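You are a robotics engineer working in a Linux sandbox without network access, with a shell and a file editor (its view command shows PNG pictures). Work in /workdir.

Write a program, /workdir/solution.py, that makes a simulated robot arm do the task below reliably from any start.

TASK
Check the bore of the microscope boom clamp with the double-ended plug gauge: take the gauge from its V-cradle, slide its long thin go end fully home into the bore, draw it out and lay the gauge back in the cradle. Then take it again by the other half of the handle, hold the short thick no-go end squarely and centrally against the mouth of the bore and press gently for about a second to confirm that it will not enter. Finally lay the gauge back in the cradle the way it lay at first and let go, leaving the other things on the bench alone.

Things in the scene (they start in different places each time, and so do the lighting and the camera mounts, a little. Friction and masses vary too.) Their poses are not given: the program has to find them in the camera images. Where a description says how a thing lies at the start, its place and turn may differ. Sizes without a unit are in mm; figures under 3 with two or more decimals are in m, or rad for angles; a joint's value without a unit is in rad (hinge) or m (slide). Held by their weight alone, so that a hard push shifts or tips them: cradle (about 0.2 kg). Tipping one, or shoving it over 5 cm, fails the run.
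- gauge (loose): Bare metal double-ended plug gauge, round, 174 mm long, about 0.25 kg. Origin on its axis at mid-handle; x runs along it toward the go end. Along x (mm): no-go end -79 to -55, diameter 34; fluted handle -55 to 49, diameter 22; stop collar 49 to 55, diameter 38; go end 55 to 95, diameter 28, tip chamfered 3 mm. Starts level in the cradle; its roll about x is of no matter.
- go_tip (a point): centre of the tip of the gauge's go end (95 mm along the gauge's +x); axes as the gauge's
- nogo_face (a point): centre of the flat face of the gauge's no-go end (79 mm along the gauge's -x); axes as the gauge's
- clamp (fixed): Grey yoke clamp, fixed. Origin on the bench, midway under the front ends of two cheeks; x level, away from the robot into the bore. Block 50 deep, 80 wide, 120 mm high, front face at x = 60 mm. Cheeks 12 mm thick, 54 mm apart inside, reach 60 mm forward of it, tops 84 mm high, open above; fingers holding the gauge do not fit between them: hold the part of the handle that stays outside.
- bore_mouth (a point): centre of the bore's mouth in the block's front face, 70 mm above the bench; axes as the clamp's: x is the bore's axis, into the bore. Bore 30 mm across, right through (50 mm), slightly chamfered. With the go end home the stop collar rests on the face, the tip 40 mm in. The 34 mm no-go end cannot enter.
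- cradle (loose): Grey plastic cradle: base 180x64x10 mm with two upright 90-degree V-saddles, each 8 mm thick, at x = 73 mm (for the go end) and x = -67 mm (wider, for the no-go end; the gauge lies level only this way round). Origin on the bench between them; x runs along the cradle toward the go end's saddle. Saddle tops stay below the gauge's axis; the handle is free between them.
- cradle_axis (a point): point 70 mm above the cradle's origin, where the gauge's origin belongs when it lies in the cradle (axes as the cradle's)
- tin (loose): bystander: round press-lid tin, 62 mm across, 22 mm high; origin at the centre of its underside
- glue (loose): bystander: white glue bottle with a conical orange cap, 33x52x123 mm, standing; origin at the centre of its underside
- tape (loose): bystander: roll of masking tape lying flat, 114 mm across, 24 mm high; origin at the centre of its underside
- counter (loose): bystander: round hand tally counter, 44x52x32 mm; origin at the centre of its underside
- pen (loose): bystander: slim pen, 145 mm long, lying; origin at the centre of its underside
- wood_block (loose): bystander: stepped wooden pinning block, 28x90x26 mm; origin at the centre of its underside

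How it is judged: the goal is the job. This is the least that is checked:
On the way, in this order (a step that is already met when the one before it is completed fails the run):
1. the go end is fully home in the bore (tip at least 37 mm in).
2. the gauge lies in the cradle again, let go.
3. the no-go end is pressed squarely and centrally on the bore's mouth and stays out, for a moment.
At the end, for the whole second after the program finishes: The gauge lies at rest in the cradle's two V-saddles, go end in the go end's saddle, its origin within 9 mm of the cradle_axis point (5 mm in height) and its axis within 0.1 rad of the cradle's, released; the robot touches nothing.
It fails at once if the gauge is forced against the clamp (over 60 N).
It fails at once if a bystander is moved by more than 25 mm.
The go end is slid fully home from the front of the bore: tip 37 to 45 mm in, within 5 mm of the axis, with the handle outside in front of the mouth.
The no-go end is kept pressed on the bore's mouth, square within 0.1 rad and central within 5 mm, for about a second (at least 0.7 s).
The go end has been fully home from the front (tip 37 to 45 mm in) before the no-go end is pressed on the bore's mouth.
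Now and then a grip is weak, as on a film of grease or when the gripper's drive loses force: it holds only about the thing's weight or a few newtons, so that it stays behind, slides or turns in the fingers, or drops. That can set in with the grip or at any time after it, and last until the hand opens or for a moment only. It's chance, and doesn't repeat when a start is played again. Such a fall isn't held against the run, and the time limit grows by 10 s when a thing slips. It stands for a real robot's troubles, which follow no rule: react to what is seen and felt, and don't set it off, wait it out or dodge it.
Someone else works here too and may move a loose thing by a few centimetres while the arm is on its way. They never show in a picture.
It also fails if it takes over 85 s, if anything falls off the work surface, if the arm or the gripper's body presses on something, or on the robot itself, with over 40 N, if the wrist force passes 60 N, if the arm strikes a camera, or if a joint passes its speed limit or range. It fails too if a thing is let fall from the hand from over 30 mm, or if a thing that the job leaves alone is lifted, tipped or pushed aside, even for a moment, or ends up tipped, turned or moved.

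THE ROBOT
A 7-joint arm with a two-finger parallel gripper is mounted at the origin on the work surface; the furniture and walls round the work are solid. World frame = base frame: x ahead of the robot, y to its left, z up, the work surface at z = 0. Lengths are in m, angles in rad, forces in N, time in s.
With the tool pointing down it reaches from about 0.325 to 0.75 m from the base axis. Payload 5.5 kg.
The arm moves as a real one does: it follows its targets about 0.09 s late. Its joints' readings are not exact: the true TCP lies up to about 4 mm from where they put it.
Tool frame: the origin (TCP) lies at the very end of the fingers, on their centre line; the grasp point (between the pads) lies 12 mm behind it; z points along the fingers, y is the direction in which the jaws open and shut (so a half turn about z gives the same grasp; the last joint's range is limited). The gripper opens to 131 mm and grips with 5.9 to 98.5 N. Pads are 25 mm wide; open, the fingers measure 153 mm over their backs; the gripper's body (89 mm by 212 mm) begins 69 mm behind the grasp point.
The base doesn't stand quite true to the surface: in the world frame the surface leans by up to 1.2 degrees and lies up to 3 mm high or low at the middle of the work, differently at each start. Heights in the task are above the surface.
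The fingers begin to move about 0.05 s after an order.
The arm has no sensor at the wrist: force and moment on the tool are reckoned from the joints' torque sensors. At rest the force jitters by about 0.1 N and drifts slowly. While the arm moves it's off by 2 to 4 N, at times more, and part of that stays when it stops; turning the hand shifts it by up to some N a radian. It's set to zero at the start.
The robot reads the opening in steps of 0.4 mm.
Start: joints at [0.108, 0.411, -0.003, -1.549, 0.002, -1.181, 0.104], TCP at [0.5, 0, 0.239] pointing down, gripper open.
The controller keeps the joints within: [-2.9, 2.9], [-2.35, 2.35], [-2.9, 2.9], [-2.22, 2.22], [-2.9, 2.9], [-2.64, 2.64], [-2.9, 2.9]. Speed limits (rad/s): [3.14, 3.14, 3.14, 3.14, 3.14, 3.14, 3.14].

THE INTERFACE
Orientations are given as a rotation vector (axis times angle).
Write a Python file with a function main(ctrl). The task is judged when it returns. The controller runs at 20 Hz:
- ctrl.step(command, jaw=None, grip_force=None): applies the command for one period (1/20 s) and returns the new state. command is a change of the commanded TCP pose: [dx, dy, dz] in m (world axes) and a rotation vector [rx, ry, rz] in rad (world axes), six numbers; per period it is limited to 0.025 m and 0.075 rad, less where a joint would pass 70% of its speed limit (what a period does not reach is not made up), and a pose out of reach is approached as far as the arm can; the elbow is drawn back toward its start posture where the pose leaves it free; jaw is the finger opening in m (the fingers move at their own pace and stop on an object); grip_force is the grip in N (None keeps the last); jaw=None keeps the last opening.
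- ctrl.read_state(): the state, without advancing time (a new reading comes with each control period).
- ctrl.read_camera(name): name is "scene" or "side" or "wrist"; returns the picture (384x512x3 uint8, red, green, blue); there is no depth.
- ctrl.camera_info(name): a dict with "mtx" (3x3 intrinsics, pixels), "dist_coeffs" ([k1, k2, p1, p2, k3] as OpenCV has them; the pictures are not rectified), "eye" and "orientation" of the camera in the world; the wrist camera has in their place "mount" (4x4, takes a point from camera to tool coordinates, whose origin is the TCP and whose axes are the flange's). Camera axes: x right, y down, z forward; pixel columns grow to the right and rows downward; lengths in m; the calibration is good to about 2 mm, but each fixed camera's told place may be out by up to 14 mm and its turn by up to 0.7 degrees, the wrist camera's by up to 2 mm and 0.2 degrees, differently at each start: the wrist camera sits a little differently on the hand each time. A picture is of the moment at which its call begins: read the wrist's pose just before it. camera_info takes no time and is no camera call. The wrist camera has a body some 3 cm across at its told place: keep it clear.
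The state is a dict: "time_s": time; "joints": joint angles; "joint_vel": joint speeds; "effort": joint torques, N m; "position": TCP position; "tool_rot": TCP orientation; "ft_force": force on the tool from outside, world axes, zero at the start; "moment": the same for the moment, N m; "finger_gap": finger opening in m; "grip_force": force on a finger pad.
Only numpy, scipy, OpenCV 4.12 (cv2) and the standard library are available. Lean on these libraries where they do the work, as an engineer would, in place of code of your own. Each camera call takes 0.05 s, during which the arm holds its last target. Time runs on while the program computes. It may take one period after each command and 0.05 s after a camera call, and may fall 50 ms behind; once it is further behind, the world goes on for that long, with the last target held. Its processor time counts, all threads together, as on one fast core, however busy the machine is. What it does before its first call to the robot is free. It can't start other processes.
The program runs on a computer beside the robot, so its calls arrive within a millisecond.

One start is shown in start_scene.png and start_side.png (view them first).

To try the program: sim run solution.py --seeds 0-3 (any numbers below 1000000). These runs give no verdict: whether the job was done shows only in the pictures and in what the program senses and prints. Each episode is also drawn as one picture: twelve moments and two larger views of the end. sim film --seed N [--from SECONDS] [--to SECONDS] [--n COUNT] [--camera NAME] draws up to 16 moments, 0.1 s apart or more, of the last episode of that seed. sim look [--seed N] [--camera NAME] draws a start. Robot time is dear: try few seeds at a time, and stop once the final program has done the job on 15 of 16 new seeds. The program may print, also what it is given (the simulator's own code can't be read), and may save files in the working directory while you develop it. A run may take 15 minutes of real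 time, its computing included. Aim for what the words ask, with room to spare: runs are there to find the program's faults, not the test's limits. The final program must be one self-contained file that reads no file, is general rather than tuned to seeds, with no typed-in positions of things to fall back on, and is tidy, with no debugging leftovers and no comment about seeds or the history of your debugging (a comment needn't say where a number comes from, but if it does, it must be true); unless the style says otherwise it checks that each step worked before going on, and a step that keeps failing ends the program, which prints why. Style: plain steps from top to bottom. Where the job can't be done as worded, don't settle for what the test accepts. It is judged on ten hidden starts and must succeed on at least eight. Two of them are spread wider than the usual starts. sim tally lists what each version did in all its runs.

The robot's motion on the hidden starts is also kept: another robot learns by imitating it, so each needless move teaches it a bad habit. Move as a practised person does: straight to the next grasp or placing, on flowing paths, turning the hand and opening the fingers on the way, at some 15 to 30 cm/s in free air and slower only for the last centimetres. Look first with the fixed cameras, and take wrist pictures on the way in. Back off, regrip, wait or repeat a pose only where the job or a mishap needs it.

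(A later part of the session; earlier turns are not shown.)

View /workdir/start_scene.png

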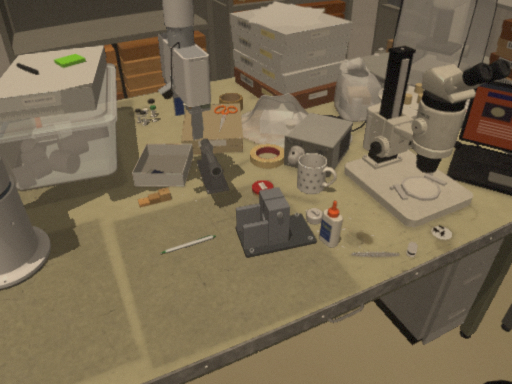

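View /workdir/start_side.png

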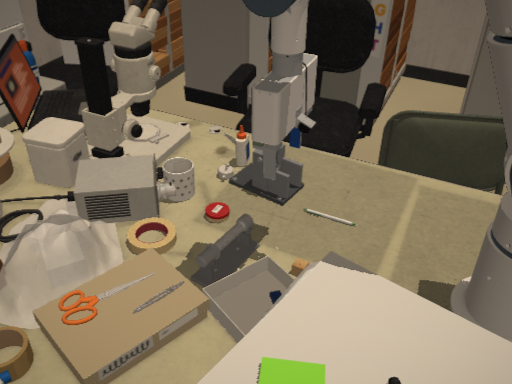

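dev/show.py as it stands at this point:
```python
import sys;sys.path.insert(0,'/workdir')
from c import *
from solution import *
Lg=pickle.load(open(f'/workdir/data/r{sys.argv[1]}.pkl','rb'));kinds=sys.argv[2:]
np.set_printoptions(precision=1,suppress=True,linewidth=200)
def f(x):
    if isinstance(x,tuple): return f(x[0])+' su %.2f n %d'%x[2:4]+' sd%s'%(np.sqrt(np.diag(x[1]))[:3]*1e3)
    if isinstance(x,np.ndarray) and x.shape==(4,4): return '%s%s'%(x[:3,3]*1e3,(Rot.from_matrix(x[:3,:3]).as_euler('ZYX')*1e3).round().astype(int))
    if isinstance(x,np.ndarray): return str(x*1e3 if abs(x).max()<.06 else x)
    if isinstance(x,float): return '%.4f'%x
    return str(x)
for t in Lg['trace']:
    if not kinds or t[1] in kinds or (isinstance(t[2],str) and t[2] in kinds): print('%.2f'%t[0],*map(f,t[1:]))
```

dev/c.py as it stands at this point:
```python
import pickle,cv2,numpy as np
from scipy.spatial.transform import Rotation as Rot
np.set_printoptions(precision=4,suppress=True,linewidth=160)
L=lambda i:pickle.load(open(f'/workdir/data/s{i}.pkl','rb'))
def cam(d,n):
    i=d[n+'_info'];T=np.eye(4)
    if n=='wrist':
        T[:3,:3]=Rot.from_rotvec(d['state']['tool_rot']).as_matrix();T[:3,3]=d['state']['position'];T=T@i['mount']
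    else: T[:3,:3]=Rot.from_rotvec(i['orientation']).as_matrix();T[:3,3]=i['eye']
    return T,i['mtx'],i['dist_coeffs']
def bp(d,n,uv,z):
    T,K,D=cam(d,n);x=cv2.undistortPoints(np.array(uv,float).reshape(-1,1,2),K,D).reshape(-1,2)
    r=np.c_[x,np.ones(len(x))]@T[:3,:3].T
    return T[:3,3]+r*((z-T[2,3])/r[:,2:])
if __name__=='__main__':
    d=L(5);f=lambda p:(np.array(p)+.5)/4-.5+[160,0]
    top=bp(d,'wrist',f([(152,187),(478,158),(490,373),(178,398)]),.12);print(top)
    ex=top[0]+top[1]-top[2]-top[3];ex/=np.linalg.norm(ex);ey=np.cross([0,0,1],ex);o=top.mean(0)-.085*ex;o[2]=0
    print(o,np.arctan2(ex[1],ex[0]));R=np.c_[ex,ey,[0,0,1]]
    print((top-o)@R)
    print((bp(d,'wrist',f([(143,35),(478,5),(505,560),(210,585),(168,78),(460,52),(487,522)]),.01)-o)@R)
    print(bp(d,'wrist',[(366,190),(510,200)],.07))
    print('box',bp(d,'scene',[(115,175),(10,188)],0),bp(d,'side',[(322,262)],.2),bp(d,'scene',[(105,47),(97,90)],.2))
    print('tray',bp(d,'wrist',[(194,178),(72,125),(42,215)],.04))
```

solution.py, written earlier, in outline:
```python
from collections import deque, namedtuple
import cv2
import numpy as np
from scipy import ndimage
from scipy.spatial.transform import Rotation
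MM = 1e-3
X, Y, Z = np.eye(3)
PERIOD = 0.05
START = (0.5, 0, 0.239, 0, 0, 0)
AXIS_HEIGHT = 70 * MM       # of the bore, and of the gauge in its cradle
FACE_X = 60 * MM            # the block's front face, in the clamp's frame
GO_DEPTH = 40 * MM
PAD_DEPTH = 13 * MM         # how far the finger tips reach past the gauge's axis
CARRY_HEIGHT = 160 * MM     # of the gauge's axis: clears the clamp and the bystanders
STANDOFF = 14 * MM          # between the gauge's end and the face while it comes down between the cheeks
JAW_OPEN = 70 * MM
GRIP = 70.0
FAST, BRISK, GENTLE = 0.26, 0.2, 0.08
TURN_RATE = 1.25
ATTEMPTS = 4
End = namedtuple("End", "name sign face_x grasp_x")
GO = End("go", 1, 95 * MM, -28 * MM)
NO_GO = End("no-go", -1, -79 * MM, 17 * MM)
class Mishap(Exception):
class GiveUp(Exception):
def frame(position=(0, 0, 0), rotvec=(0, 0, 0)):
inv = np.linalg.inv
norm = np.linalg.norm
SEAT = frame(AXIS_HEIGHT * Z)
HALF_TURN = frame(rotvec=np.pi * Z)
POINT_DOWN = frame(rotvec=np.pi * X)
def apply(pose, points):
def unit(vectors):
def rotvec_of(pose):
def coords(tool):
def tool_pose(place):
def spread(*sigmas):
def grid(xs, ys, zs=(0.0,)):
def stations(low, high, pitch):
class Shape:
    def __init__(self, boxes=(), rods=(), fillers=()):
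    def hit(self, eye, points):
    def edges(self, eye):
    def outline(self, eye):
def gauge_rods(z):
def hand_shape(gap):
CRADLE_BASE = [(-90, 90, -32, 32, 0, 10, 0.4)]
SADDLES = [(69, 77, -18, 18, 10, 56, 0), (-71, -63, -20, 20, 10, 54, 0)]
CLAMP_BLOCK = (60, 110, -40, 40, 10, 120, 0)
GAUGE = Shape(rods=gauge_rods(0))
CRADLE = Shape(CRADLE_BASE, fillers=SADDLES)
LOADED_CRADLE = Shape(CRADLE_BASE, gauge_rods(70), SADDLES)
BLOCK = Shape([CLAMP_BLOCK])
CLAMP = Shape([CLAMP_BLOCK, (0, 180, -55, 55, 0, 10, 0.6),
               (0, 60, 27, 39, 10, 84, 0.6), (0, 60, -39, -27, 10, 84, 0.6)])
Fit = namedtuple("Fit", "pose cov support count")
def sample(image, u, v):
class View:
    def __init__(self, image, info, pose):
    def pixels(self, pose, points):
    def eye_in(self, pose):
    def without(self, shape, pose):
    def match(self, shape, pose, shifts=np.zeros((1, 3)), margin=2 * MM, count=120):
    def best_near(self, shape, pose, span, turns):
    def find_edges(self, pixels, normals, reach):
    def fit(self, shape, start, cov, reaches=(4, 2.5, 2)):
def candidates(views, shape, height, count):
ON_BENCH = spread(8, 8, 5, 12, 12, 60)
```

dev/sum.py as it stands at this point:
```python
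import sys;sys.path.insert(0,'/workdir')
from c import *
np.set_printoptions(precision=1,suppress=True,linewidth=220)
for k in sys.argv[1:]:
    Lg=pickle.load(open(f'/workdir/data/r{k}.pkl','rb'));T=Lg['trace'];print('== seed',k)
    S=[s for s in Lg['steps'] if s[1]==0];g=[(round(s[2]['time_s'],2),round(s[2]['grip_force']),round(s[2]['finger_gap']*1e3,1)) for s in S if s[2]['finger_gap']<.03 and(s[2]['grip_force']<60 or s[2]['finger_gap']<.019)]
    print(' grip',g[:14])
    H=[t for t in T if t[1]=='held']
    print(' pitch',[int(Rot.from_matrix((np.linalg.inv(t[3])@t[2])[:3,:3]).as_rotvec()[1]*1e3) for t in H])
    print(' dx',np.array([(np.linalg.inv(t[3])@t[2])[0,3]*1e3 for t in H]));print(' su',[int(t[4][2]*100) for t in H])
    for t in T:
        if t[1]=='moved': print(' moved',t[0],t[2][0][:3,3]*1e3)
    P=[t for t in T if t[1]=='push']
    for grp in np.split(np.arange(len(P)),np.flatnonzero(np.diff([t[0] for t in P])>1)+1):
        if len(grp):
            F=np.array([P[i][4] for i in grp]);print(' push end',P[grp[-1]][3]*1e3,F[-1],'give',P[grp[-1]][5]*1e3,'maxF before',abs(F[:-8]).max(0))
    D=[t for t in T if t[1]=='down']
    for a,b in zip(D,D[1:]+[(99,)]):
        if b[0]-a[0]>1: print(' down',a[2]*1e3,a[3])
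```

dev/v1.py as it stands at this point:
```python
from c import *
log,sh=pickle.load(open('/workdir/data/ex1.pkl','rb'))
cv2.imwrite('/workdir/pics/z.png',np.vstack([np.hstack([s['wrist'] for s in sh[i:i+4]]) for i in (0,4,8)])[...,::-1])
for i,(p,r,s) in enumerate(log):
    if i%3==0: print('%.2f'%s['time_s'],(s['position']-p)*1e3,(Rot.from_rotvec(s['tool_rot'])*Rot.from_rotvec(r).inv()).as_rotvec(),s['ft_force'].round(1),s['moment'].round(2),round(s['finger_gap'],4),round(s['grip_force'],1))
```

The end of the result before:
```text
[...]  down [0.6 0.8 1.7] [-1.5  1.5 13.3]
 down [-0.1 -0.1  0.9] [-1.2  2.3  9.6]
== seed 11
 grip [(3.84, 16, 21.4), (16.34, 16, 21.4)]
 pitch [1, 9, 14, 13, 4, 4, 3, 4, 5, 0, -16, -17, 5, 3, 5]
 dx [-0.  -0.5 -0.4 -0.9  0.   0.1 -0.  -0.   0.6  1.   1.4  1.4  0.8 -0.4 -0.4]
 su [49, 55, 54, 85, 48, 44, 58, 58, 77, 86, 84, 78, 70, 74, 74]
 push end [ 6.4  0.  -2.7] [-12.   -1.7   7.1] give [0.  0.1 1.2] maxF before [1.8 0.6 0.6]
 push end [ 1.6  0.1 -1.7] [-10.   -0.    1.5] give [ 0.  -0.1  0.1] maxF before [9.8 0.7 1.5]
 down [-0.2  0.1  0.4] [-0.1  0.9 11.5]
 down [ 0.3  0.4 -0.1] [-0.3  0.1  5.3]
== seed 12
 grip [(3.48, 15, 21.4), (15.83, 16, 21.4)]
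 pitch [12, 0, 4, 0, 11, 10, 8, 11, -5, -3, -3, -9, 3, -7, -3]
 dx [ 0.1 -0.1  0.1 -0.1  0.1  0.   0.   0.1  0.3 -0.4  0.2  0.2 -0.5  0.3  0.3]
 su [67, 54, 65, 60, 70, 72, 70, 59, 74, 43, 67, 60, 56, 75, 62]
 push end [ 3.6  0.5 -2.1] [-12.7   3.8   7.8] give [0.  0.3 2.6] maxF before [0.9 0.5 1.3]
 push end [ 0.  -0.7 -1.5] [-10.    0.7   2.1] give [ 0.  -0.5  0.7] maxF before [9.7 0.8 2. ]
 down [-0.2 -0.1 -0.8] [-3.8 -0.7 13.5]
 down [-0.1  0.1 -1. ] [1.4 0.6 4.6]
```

```bash
cd /workdir/dev; for s in 2 3 6 7 11 12; do echo == $s; python3 show.py $s locate track moved grasp | grep -v "n 0 " | awk '$1<9'; done; cat > ov.py <<'E'
import sys;sys.path.insert(0,'/workdir')
from c import *
from solution import *
def draw(v,items,s=2):
    im=cv2.resize((255*(v.rgb/255)**.6).astype('u1'),None,fx=s,fy=s,interpolation=cv2.INTER_CUBIC)
    for (sh,p),c in zip(items,[(255,0,0),(0,255,0),(0,128,255)]):
        if p is None: continue
        P,_=sh.edges(v.eye_in(p))
        for u in np.clip(v.pixels(p,P),-999,999): cv2.circle(im,tuple(int(x) for x in np.round(((u+.5)*s-.5)*8)),6,c,-1,cv2.LINE_AA,3)
    return im
def mkview(d):
    n=d['name'];T,K,D=cam(d,n);v=View(d[n],d[n+'_info'],T)
    return v.without(hand_shape(d['state']['finger_gap']),frame(d['state']['position'],d['state']['tool_rot'])) if n=='wrist' else v
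if __name__=='__main__':
  rows=[]
  for k in sys.argv[2:]:
    Lg=pickle.load(open(f'/workdir/data/r{k}.pkl','rb'));ims=[]
    for i in map(int,sys.argv[1].split(',')):
        d=Lg['pics'][i];t=d['state']['time_s'];T=[x for x in Lg['trace'] if t<x[0]<t+.099]
        g=lambda f:next((x[-1][0] for x in T if f(x)),None)
        ims.append(draw(mkview(d),[(CLAMP,g(lambda x:x[1]=='track' and x[2]=='clamp')),(CRADLE if g(lambda x:x[1]=='held') is not None else LOADED_CRADLE,g(lambda x:x[1]=='moved' or x[1]=='track' and x[2]=='cradle')),(GAUGE,g(lambda x:x[1]=='held'))])[:540,260:760])
    rows.append(np.hstack(ims))
  cv2.imwrite('/workdir/pics/z.png',np.vstack(rows)[...,::-1])
E
python3 ov.py 3,4,7,8 2 3 6 7
```

View /workdir/pics/z.png

```text
== 2
0.49 locate clamp 1.4387348 [488.1 -30.6   0.8][174  -2   6] su 0.79 n 268 sd[0.2 0.4 1. ]
0.87 locate cradle 1.1388196 [ 522.1 -223.     0.7][1271  -14   10] su 0.70 n 450 sd[0.7 0.2 1. ]
2.22 track cradle [ 522.7 -222.9    0.4][1279  -15    5] su 0.54 n 323 sd[0.4 0.2 0.9]
2.22 track clamp [488.5 -29.8   0.9][175  -2   6] su 0.64 n 101 sd[0.5 0.5 1.5]
2.92 track cradle [ 522.7 -222.9   -0.6][1276  -14    3] su 0.71 n 244 sd[0.4 0.1 0.8]
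2.92 track clamp [488.5 -29.6   1.4][174  -2   6] su 0.71 n 17 sd[0.5 0.6 1.5]
3.57 track cradle [ 521.7 -222.2   -1. ][1275  -15    3] su 0.59 n 202 sd[0.4 0.2 0.6]
3.57 track clamp [488.5 -29.5   1.4][174  -2   6] su 0.55 n 11 sd[0.6 0.7 1.5]
3.57 grasp [ 28.2   0.6 -13.8][   1    1 3139]
4.32 moved [ 520.6 -223.6   -0.1][1292  -15    3] su 0.98 n 47 sd[1.1 0.3 1.6]
4.32 track clamp [489.  -29.    1.2][174  -2   6] su 0.67 n 78 sd[0.5 0.6 1.6]
5.27 track cradle [ 520.1 -221.7   -3.1][1292  -15    3] su 0.73 n 172 sd[0.4 0.2 0.9]
5.27 track clamp [487.9 -29.3   0.7][174  -4   4] su 0.83 n 137 sd[0.5 0.3 0.7]
5.92 moved [ 521.8 -222.9   -6.6][1297  -14    5] su 0.87 n 142 sd[0.4 0.2 0.9]
5.92 track clamp [488.4 -29.1  -0.3][174  -2   7] su 0.56 n 130 sd[0.5 0.2 0.5]
6.97 track cradle [ 521.6 -223.2   -6.4][1296  -14    6] su 0.84 n 130 sd[0.4 0.2 0.7]
6.97 track clamp [488.3 -29.4  -0.1][173  -3   7] su 0.64 n 160 sd[0.3 0.2 0.4]
8.02 track cradle [ 521.8 -222.6   -6.3][1297  -14    5] su 0.57 n 111 sd[0.3 0.3 0.7]
8.02 track clamp [488.4 -29.   -0.2][174  -3   8] su 0.56 n 108 sd[0.3 0.2 0.5]
8.52 track cradle [ 522.5 -222.9   -6.5][1297  -13    6] su 0.95 n 169 sd[0.3 0.2 0.7]
8.52 track clamp [488.  -29.3   0. ][173  -2   7] su 0.64 n 153 sd[0.3 0.2 0.5]
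== 3
0.47 locate clamp 1.3148822 [501.6  -7.2  -2. ][209 -14   0] su 0.89 n 275 sd[0.2 0.3 0.9]
0.82 locate cradle 1.4420562 [ 438.1 -196.3   -6.6][1639    1    1] su 0.78 n 347 sd[0.7 0.4 1.1]
2.47 track cradle [ 437.  -193.7   -7.3][1642   -1   -7] su 0.81 n 329 sd[0.5 0.3 0.7]
2.47 track clamp [500.3  -7.6  -2.2][210 -14   0] su 0.50 n 161 sd[0.5 0.5 1.5]
3.22 track cradle [ 437.8 -193.4   -6.9][1643   -2  -10] su 0.86 n 243 sd[0.3 0.2 0.6]
3.22 track clamp [501.7  -7.6  -2.1][208 -14   0] su 0.28 n 36 sd[0.9 0.5 1.5]
3.87 track cradle [ 437.5 -193.4   -6.8][1644   -2  -12] su 0.83 n 199 sd[0.3 0.2 0.5]
3.87 track clamp [501.6  -7.7  -2.2][208 -14   0] su 0.23 n 30 sd[1.4 0.5 1.5]
3.87 grasp [ 27.6   0.1 -13.9][   0    0 3140]
4.67 track cradle [ 437.5 -193.4   -6.7][1643   -2  -12] su 0.88 n 51 sd[0.6 0.3 0.7]
4.67 track clamp [500.1  -7.4  -2.2][210 -14   0] su 0.44 n 169 sd[0.5 0.4 1.5]
5.87 track cradle [ 438.4 -193.1   -7.3][1644   -2  -12] su 0.72 n 172 sd[0.5 0.2 0.7]
5.87 track clamp [501.3  -6.   -2.1][210 -15   2] su 0.73 n 137 sd[0.5 0.3 0.8]
6.57 track cradle [ 439.1 -192.4   -7.7][1643   -2  -12] su 0.73 n 128 sd[0.4 0.2 0.7]
6.57 track clamp [501.9  -5.6  -2.6][212 -15   5] su 0.69 n 130 sd[0.4 0.2 0.5]
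7.57 track cradle [ 439.1 -192.1   -7.8][1643   -2  -12] su 0.77 n 111 sd[0.5 0.3 0.8]
7.57 track clamp [502.1  -5.7  -2.9][212 -17   6] su 0.64 n 160 sd[0.3 0.2 0.4]
8.62 track cradle [ 439.6 -191.8   -7.5][1642   -1  -12] su 0.59 n 150 sd[0.4 0.2 0.7]
8.62 track clamp [502.2  -5.3  -2.8][212 -17   7] su 0.58 n 113 sd[0.2 0.2 0.5]
== 6
0.47 locate clamp 0.68774396 [ 454.7 -324.8    1.7][-191    6   -1] su 0.52 n 321 sd[0.4 1.2 1.6]
0.91 locate cradle 1.2474047 [ 551.  -131.     9.2][1437    3    0] su 0.71 n 415 sd[0.5 0.2 1.1]
2.36 track cradle [ 550.3 -131.2    8.1][1434    1    4] su 0.56 n 321 sd[0.4 0.2 0.8]
3.01 track cradle [ 550.5 -131.4    7.3][1434   -1    3] su 0.63 n 247 sd[0.3 0.1 0.6]
3.66 track cradle [ 549.8 -131.2    7.1][1434   -1    3] su 0.56 n 187 sd[0.3 0.2 0.6]
3.66 grasp [ 28.   -0.1 -13.5][   0    1 3141]
4.41 track cradle [ 549.6 -131.2    7.1][1433   -1    3] su 1.00 n 43 sd[0.6 0.2 0.7]
5.71 track cradle [ 549.5 -131.2    7.1][1433   -1    3] su 0.70 n 168 sd[0.4 0.2 0.8]
5.71 track clamp [ 457.4 -307.5    0.1][-152   14   40] su 0.47 n 129 sd[0.5 0.9 3.4]
6.31 track cradle [ 549.8 -131.2    7.2][1433   -1    3] su 0.50 n 84 sd[0.5 0.2 0.8]
6.31 track clamp [ 461.3 -308.9    2.9][-158    5   16] su 0.40 n 133 sd[1.4 0.5 1. ]
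7.26 moved [ 547.3 -130.2    5.6][1427   -2    3] su 0.64 n 100 sd[0.5 0.3 1. ]
7.26 track clamp [ 458.6 -307.9    2.8][-153   14   27] su 0.39 n 140 sd[1.1 0.5 0.8]
8.31 track cradle [ 547.7 -130.1    5.8][1428   -2    4] su 0.62 n 61 sd[0.6 0.3 1. ]
8.31 track clamp [ 458.5 -307.5    7. ][-150    4   31] su 0.36 n 103 sd[0.4 0.5 1.3]
8.81 track cradle [ 547.6 -130.3    5.9][1429   -2    5] su 0.88 n 104 sd[0.5 0.3 1.1]
8.81 track clamp [ 458.9 -309.5    0.2][-154    4   11] su 0.21 n 136 sd[0.7 1.9 2.2]
== 7
0.48 locate clamp 1.2968985 [548.2  33.    3.2][34 -1  5] su 0.87 n 300 sd[0.4 0.3 1. ]
0.88 locate cradle 1.0275731 [ 481.9 -190.2   -1.5][1911   -2    8] su 0.62 n 369 sd[0.8 0.6 1.9]
2.73 track cradle [ 481.2 -189.3    0.3][1912   -4   -2] su 0.63 n 321 sd[0.5 0.2 1. ]
2.73 track clamp [546.8  34.6   3. ][34 -1  5] su 0.72 n 187 sd[0.5 0.5 1.3]
3.48 track cradle [ 481.4 -188.6    0.1][1914   -6   -6] su 0.65 n 243 sd[0.3 0.1 0.7]
3.48 track clamp [546.8  34.8   3.3][34 -1  5] su 0.48 n 44 sd[0.7 0.6 1.3]
4.12 track cradle [ 480.9 -188.6   -0.2][1914   -6   -6] su 0.56 n 200 sd[0.3 0.1 0.6]
4.12 track clamp [546.8  34.7   3.2][34 -1  5] su 0.44 n 41 sd[0.7 0.6 1.3]
4.12 grasp [ 27.7  -0.3 -13.6][   0    0 3141]
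4.88 track cradle [ 480.7 -188.7   -0.1][1913   -6   -6] su 0.95 n 59 sd[0.5 0.2 0.7]
4.88 track clamp [546.7  34.8   2.8][34  0  6] su 0.64 n 178 sd[0.5 0.5 1.2]
6.42 track cradle [ 482.5 -189.4   -0.9][1912   -6   -7] su 0.95 n 171 sd[0.3 0.2 0.6]
6.42 track clamp [547.2  34.6   4. ][36  8  5] su 0.74 n 141 sd[0.5 0.2 0.8]
7.08 track cradle [ 483.2 -189.5   -1.5][1912   -5   -7] su 0.93 n 114 sd[0.3 0.4 0.6]
7.08 track clamp [547.4  34.8   3.4][36  8  6] su 0.43 n 135 sd[0.5 0.2 0.5]
== 11
0.45 locate clamp 1.4353371 [ 444.6 -102.2   -3.5][173   0 -16] su 0.86 n 388 sd[0.2 0.3 1. ]
0.84 locate cradle 0.8643819 [ 564.2 -330.5    3.8][1603   -5   -7] su 0.71 n 295 sd[1.2 0.3 2. ]
2.59 track cradle [ 565.2 -333.3    0.3][1608  -12   -9] su 0.69 n 314 sd[0.5 0.2 0.8]
2.59 track clamp [ 444.8 -101.9   -3.4][173   0 -16] su 0.70 n 20 sd[1.1 0.7 1.5]
3.29 track cradle [ 565.3 -333.2   -0.8][1608  -11   -8] su 0.66 n 233 sd[0.5 0.1 0.6]
3.94 track cradle [ 565.4 -333.    -1.2][1608  -10   -8] su 0.66 n 201 sd[0.5 0.1 0.6]
3.94 grasp [ 28.    0.4 -13.2][   0    0 3141]
4.69 track cradle [ 565.7 -333.    -1.1][1607  -10   -8] su 0.89 n 45 sd[0.7 0.3 0.7]
5.99 track cradle [ 566.2 -333.    -1. ][1607  -10   -8] su 0.41 n 135 sd[0.5 0.3 0.7]
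5.99 track clamp [ 443.1 -100.3   -3.5][173  -1 -16] su 0.74 n 134 sd[0.4 0.3 0.9]
6.64 track cradle [ 565.3 -332.5   -1.7][1608  -11   -8] su 0.70 n 53 sd[0.6 0.3 0.7]
6.64 track clamp [ 444.1 -100.    -5. ][171   0 -12] su 0.58 n 129 sd[0.4 0.2 0.7]
7.74 track cradle [ 565.5 -332.8   -1.5][1608  -11   -9] su 0.67 n 48 sd[0.6 0.3 0.7]
7.74 track clamp [ 444.3 -100.3   -4.5][171  -1 -11] su 0.72 n 159 sd[0.3 0.2 0.4]
8.79 track cradle [ 565.5 -332.8   -1.6][1608  -10   -9] su 1.00 n 8 sd[0.8 0.4 0.8]
8.79 track clamp [444.6 -99.9  -4.5][172  -1 -11] su 0.53 n 116 sd[0.2 0.2 0.5]
== 12
0.49 locate clamp 1.0854177 [ 575.6 -233.    -0.2][-31  -2 -15] su 0.77 n 446 sd[0.2 0.6 1.1]
0.83 locate cradle 1.0634623 [565.7  86.3  -0.6][1352    7   -6] su 0.76 n 405 sd[0.3 0.2 0.8]
2.23 track cradle [565.2  88.3  -1.8][1349    7   -9] su 0.75 n 317 sd[0.3 0.2 0.6]
2.93 track cradle [565.5  88.6  -1.4][1350    7  -11] su 0.77 n 247 sd[0.3 0.1 0.5]
3.58 track cradle [565.   88.9  -1.4][1349    8  -11] su 0.73 n 187 sd[0.2 0.1 0.5]
3.58 grasp [ 28.5   0.  -13.8][   1    0 3141]
4.33 track cradle [564.9  88.8  -1.2][1349    8  -11] su 1.00 n 63 sd[0.5 0.2 0.6]
5.53 track cradle [564.9  89.2  -0.9][1348    8  -11] su 0.53 n 79 sd[0.5 0.3 0.6]
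5.53 track clamp [ 575.1 -231.2   -0.4][-29  -1  -9] su 0.69 n 104 sd[0.4 0.5 1.5]
6.23 track clamp [ 575.  -230.4    0.4][-27  -3  -6] su 0.47 n 135 sd[0.4 0.3 0.6]
7.28 track clamp [ 575.4 -230.4    1.2][-27  -2  -4] su 0.53 n 161 sd[0.3 0.3 0.5]
8.33 track clamp [ 575.1 -230.3   -0.1][-28  -1  -7] su 0.48 n 113 sd[0.3 0.3 0.8]
8.83 track cradle [564.8  89.1  -0.9][1348    8  -11] su 0.68 n 63 sd[0.5 0.3 0.6]
8.83 track clamp [ 575.4 -230.     1.7][-30  -6 -10] su 0.58 n 144 sd[0.3 0.3 0.9]
```

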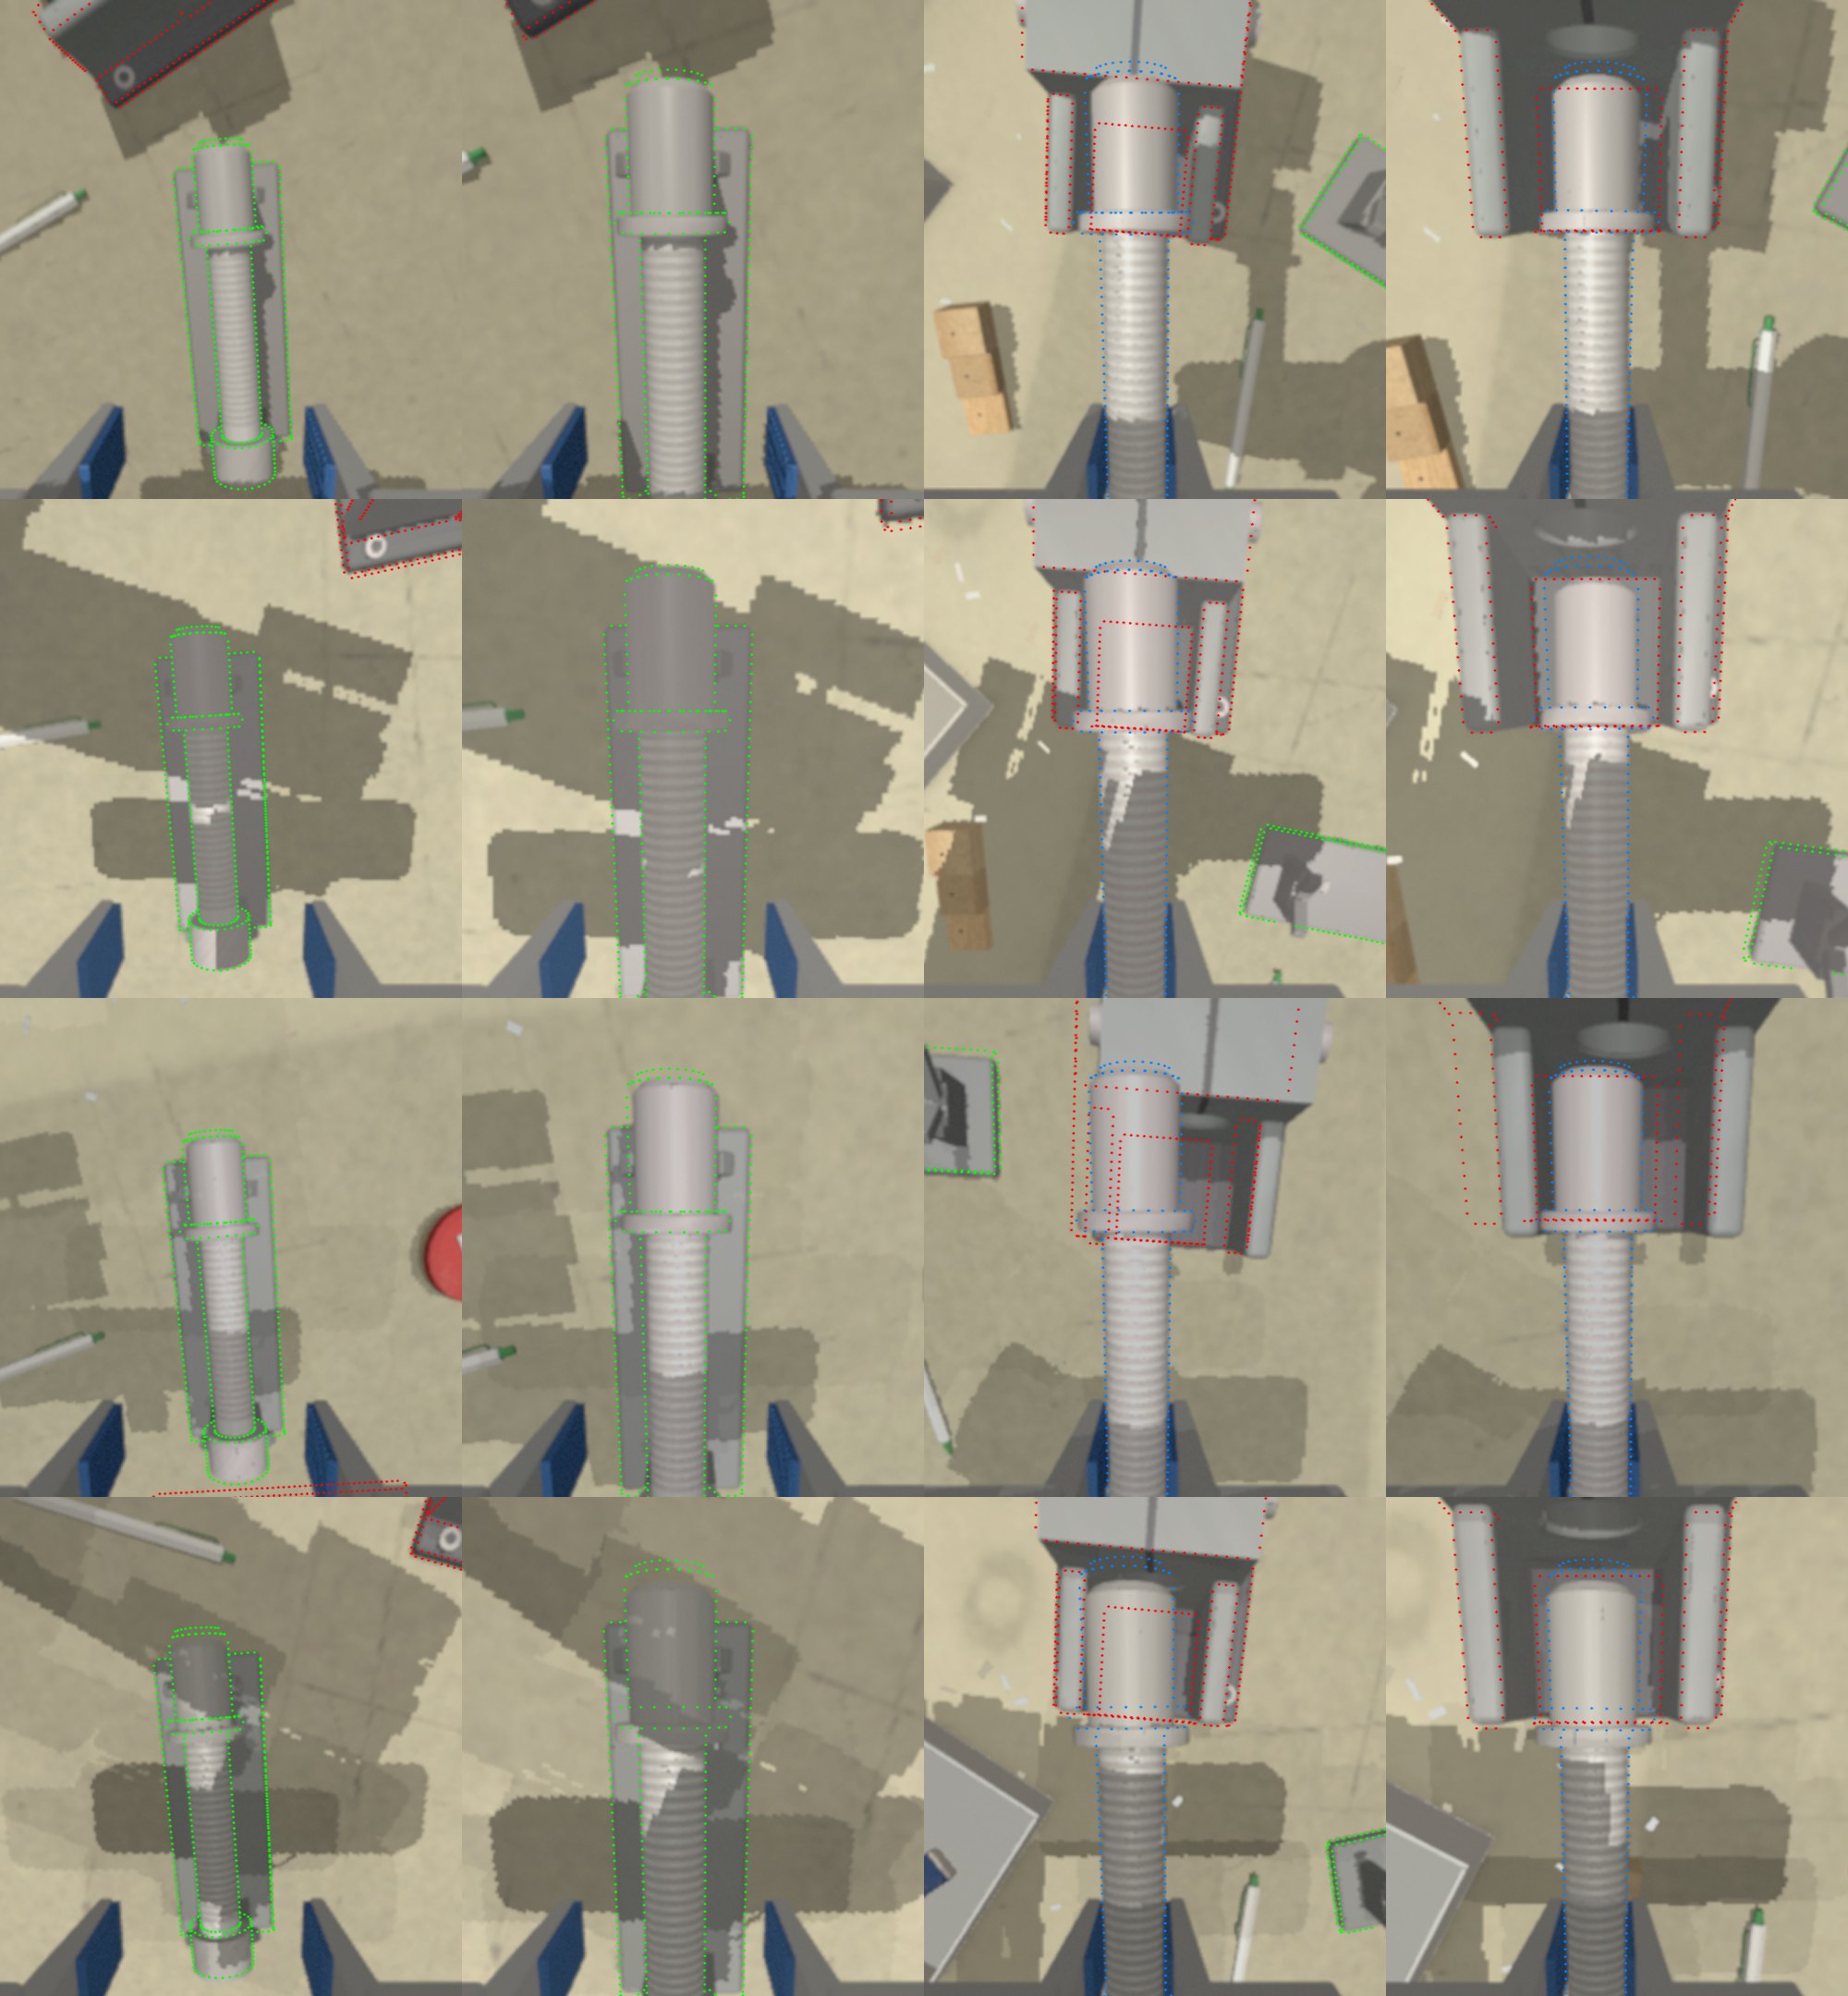

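```bash
cd /workdir/dev; python3 ov.py 5,6,7,8 2 3 11 12; python3 - <<'E'
from c import *
np.set_printoptions(precision=2)
for k,a,b in ((2,3.3,4.4),(3,5.6,6.1),(11,6.9,7.8),(12,6.5,7.3)):
    Lg=pickle.load(open(f'/workdir/data/r{k}.pkl','rb'));print(k)
    for c,j,s in Lg['steps']:
        if a<s['time_s']<b: print('%.2f'%s['time_s'],round(s['grip_force'],1),round(s['finger_gap']*1e3,1),s['position']*1e3,s['ft_force'],s['moment'])
E
```

View /workdir/pics/z.png

```text
2
3.32 0.0 55.5 [ 514.12 -250.69   55.87] [ 0.64 -0.16  0.88] [-0.04  0.    0.03]
3.37 0.0 44.6 [ 513.54 -250.33   55.38] [1.12 0.15 0.65] [-0.03  0.06  0.05]
3.42 0.0 33.0 [ 513.12 -250.09   55.04] [ 1.62 -0.15  0.55] [-0.04  0.05  0.06]
3.47 15.6 21.4 [ 513.17 -250.07   54.79] [ 6.91 -2.45 -0.4 ] [-0.09 -0.11 -0.  ]
3.52 70.0 21.1 [ 512.82 -249.89   54.78] [ 1.61 -0.48  0.71] [-0.03  0.03  0.  ]
3.62 70.0 21.1 [ 512.9  -249.93   54.77] [-0.24  0.12  1.69] [0.12 0.41 0.06]
3.67 42.9 21.4 [ 513.37 -250.06   54.83] [ 0.62 -0.45 -0.93] [-0.02  0.17  0.04]
3.72 37.5 21.4 [ 513.76 -250.11   55.1 ] [-0.28 -0.38 -1.74] [-0.    0.26  0.06]
3.77 36.9 21.4 [ 514.05 -250.09   55.81] [ 0.74 -0.45 -1.49] [-0.09  0.01  0.05]
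3.82 36.8 21.4 [ 513.17 -249.57   56.77] [ 1.52 -0.57 -2.44] [-0.19 -0.22 -0.06]
3.87 36.8 21.4 [ 511.7  -248.79   59.78] [ 0.66  0.29 -4.23] [-0.02  0.02  0.01]
3.92 70.0 21.1 [ 511.21 -248.65   66.5 ] [-0.46  0.65 -4.39] [-0.17  0.14  0.05]
3.97 70.0 21.1 [ 512.03 -249.2    75.9 ] [ 0.36  0.39 -4.33] [-0.13  0.12  0.04]
4.02 70.0 21.1 [ 512.91 -249.89   86.35] [ 0.59 -0.28 -4.32] [-0.11  0.1   0.  ]
4.07 70.0 21.1 [ 513.22 -250.28   96.89] [ 1.67  0.23 -3.31] [-0.15  0.1   0.08]
4.12 70.0 21.1 [ 513.27 -250.5   107.25] [ 0.44 -0.   -2.2 ] [-0.16  0.06  0.04]
4.17 70.0 21.1 [ 513.2  -250.5   117.11] [-0.77 -0.57 -2.48] [-0.21  0.03 -0.01]
4.22 70.0 21.1 [ 512.87 -249.46  125.91] [-0.01 -0.39 -1.94] [-0.31 -0.01  0.05]
4.27 70.0 21.1 [ 511.72 -246.4   133.28] [ 0.75 -0.71 -3.36] [-0.19  0.22  0.05]
4.37 70.0 21.1 [ 511.6  -237.56  144.66] [2.08 1.41 0.47] [0.11 0.08 0.1 ]
3
5.62 70.0 21.1 [430.74 -59.43 148.79] [ 0.57 -1.99 -4.2 ] [-0.2   0.17 -0.08]
5.67 70.0 21.1 [430.58 -50.71 149.41] [-0.43 -1.25 -2.74] [-0.11  0.2  -0.05]
5.72 70.0 21.1 [430.62 -42.42 149.6 ] [ 0.97 -0.46 -1.77] [-0.06  0.08 -0.05]
5.77 70.0 21.1 [430.57 -35.03 148.48] [ 0.37 -1.29 -1.27] [-0.09  0.1  -0.1 ]
5.82 52.4 21.1 [430.43 -29.04 145.96] [ 1.02 -0.88 -0.89] [-0.02  0.03 -0.08]
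5.92 70.0 21.1 [428.84 -22.48 138.31] [-1.71  0.79 -5.06] [ 0.13  0.38 -0.02]
5.97 70.0 21.1 [429.46 -22.99 135.46] [ 0.18 -0.1  -0.83] [-0.02  0.13 -0.03]
6.02 70.0 21.1 [429.73 -24.18 130.01] [ 0.51 -0.52 -1.12] [-0.12  0.04  0.01]
6.07 70.0 21.1 [428.5  -24.09 122.53] [-0.59  0.13 -1.78] [-0.    0.19  0.02]
11
6.94 70.0 21.1 [ 368.67 -111.49   52.65] [ 1.12  0.41 -2.81] [0.01 0.07 0.02]
6.99 70.0 21.1 [ 368.37 -110.8    51.34] [-1.67  0.51 -3.27] [0.05 0.38 0.01]
7.04 70.0 21.1 [ 371.08 -110.72   50.88] [-0.85  0.94 -2.85] [-0.04  0.09  0.08]
7.09 70.0 21.1 [ 374.13 -110.4    51.08] [ 0.01  0.43 -2.55] [ 0.   -0.02  0.04]
7.14 70.0 21.1 [ 376.1  -110.11   51.56] [-0.96  0.28 -2.53] [0.05 0.07 0.04]
7.19 70.0 21.1 [ 377.84 -110.32   52.06] [-2.05  0.04 -2.26] [-0.01  0.07  0.05]
7.24 70.0 21.1 [ 379.65 -110.45   52.26] [-1.38  0.1  -2.71] [-0.03  0.07  0.06]
7.29 70.0 21.1 [ 381.29 -110.3    52.26] [-1.19 -0.19 -2.24] [0.01 0.07 0.04]
7.34 70.0 21.1 [ 382.87 -110.09   52.19] [-0.86 -0.11 -2.42] [-0.    0.08  0.02]
7.39 70.0 21.1 [ 384.54 -109.75   52.15] [-1.16 -0.2  -1.86] [0.01 0.11 0.02]
7.44 70.0 21.1 [ 385.81 -109.16   52.13] [-5.44 -1.01  0.98] [0.1  0.76 0.05]
7.49 70.0 21.1 [ 386.76 -108.54   51.98] [-11.34  -2.18   4.26] [-0.14  2.12 -0.02]
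7.54 70.0 21.1 [ 386.92 -108.26   51.62] [-13.01  -3.16   4.23] [-0.33  2.38 -0.11]
7.59 70.0 21.1 [ 386.96 -108.24   51.64] [-12.24  -3.07   4.06] [-0.29  2.19 -0.09]
7.64 70.0 21.1 [ 386.98 -108.24   51.79] [-11.83  -3.24   4.28] [-0.29  2.1  -0.11]
7.69 70.0 21.1 [ 386.94 -108.27   51.69] [-11.07  -2.94   4.02] [-0.26  1.92 -0.09]
7.79 70.0 21.1 [ 386.94 -108.25   51.76] [-10.67  -3.48   4.02] [-0.33  1.85 -0.14]
12
6.53 70.0 21.1 [ 499.12 -228.38   54.74] [-1.38 -1.   -2.29] [ 0.2  -0.27  0.2 ]
6.58 70.0 21.1 [ 500.07 -227.9    54.78] [-2.45 -1.01 -3.13] [ 0.31 -0.17  0.21]
6.63 70.0 21.1 [ 502.24 -227.9    55.54] [-2.06 -0.97 -2.46] [ 0.27 -0.26  0.24]
6.68 70.0 21.1 [ 504.95 -228.27   56.29] [-1.7  -1.   -1.94] [ 0.25 -0.41  0.29]
6.73 70.0 21.1 [ 507.1  -228.59   56.57] [-1.52 -0.45 -1.71] [ 0.18 -0.35  0.28]
6.78 70.0 21.1 [ 508.8  -228.82   56.55] [-1.98 -0.39 -1.33] [ 0.25 -0.43  0.33]
6.83 70.0 21.1 [ 510.39 -228.92   56.39] [-1.69 -0.5  -1.71] [ 0.23 -0.31  0.26]
6.88 70.0 21.1 [ 512.06 -228.92   56.23] [-2.1  -0.18 -2.17] [ 0.12 -0.39  0.36]
6.93 70.0 21.1 [ 513.43 -228.81   56.13] [-3.59  0.92  0.03] [0.39 0.13 0.32]
6.98 70.0 21.1 [ 514.03 -228.63   55.98] [-6.61  2.07  1.56] [0.53 0.83 0.32]
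7.03 70.0 21.1 [ 514.82 -228.55   55.84] [-10.18   3.12   3.51] [0.8  1.75 0.44]
7.08 70.0 21.1 [ 514.96 -228.39   55.42] [-13.53   3.28   4.34] [0.72 2.13 0.39]
7.13 70.0 21.1 [ 515.04 -228.43   55.29] [-13.44   3.2    4.63] [0.79 2.11 0.41]
7.18 70.0 21.1 [ 515.07 -228.47   55.39] [-14.39   3.35   5.16] [0.81 2.28 0.44]
7.23 70.0 21.1 [ 515.04 -228.45   55.11] [-14.21   3.36   5.26] [0.84 2.14 0.45]
```

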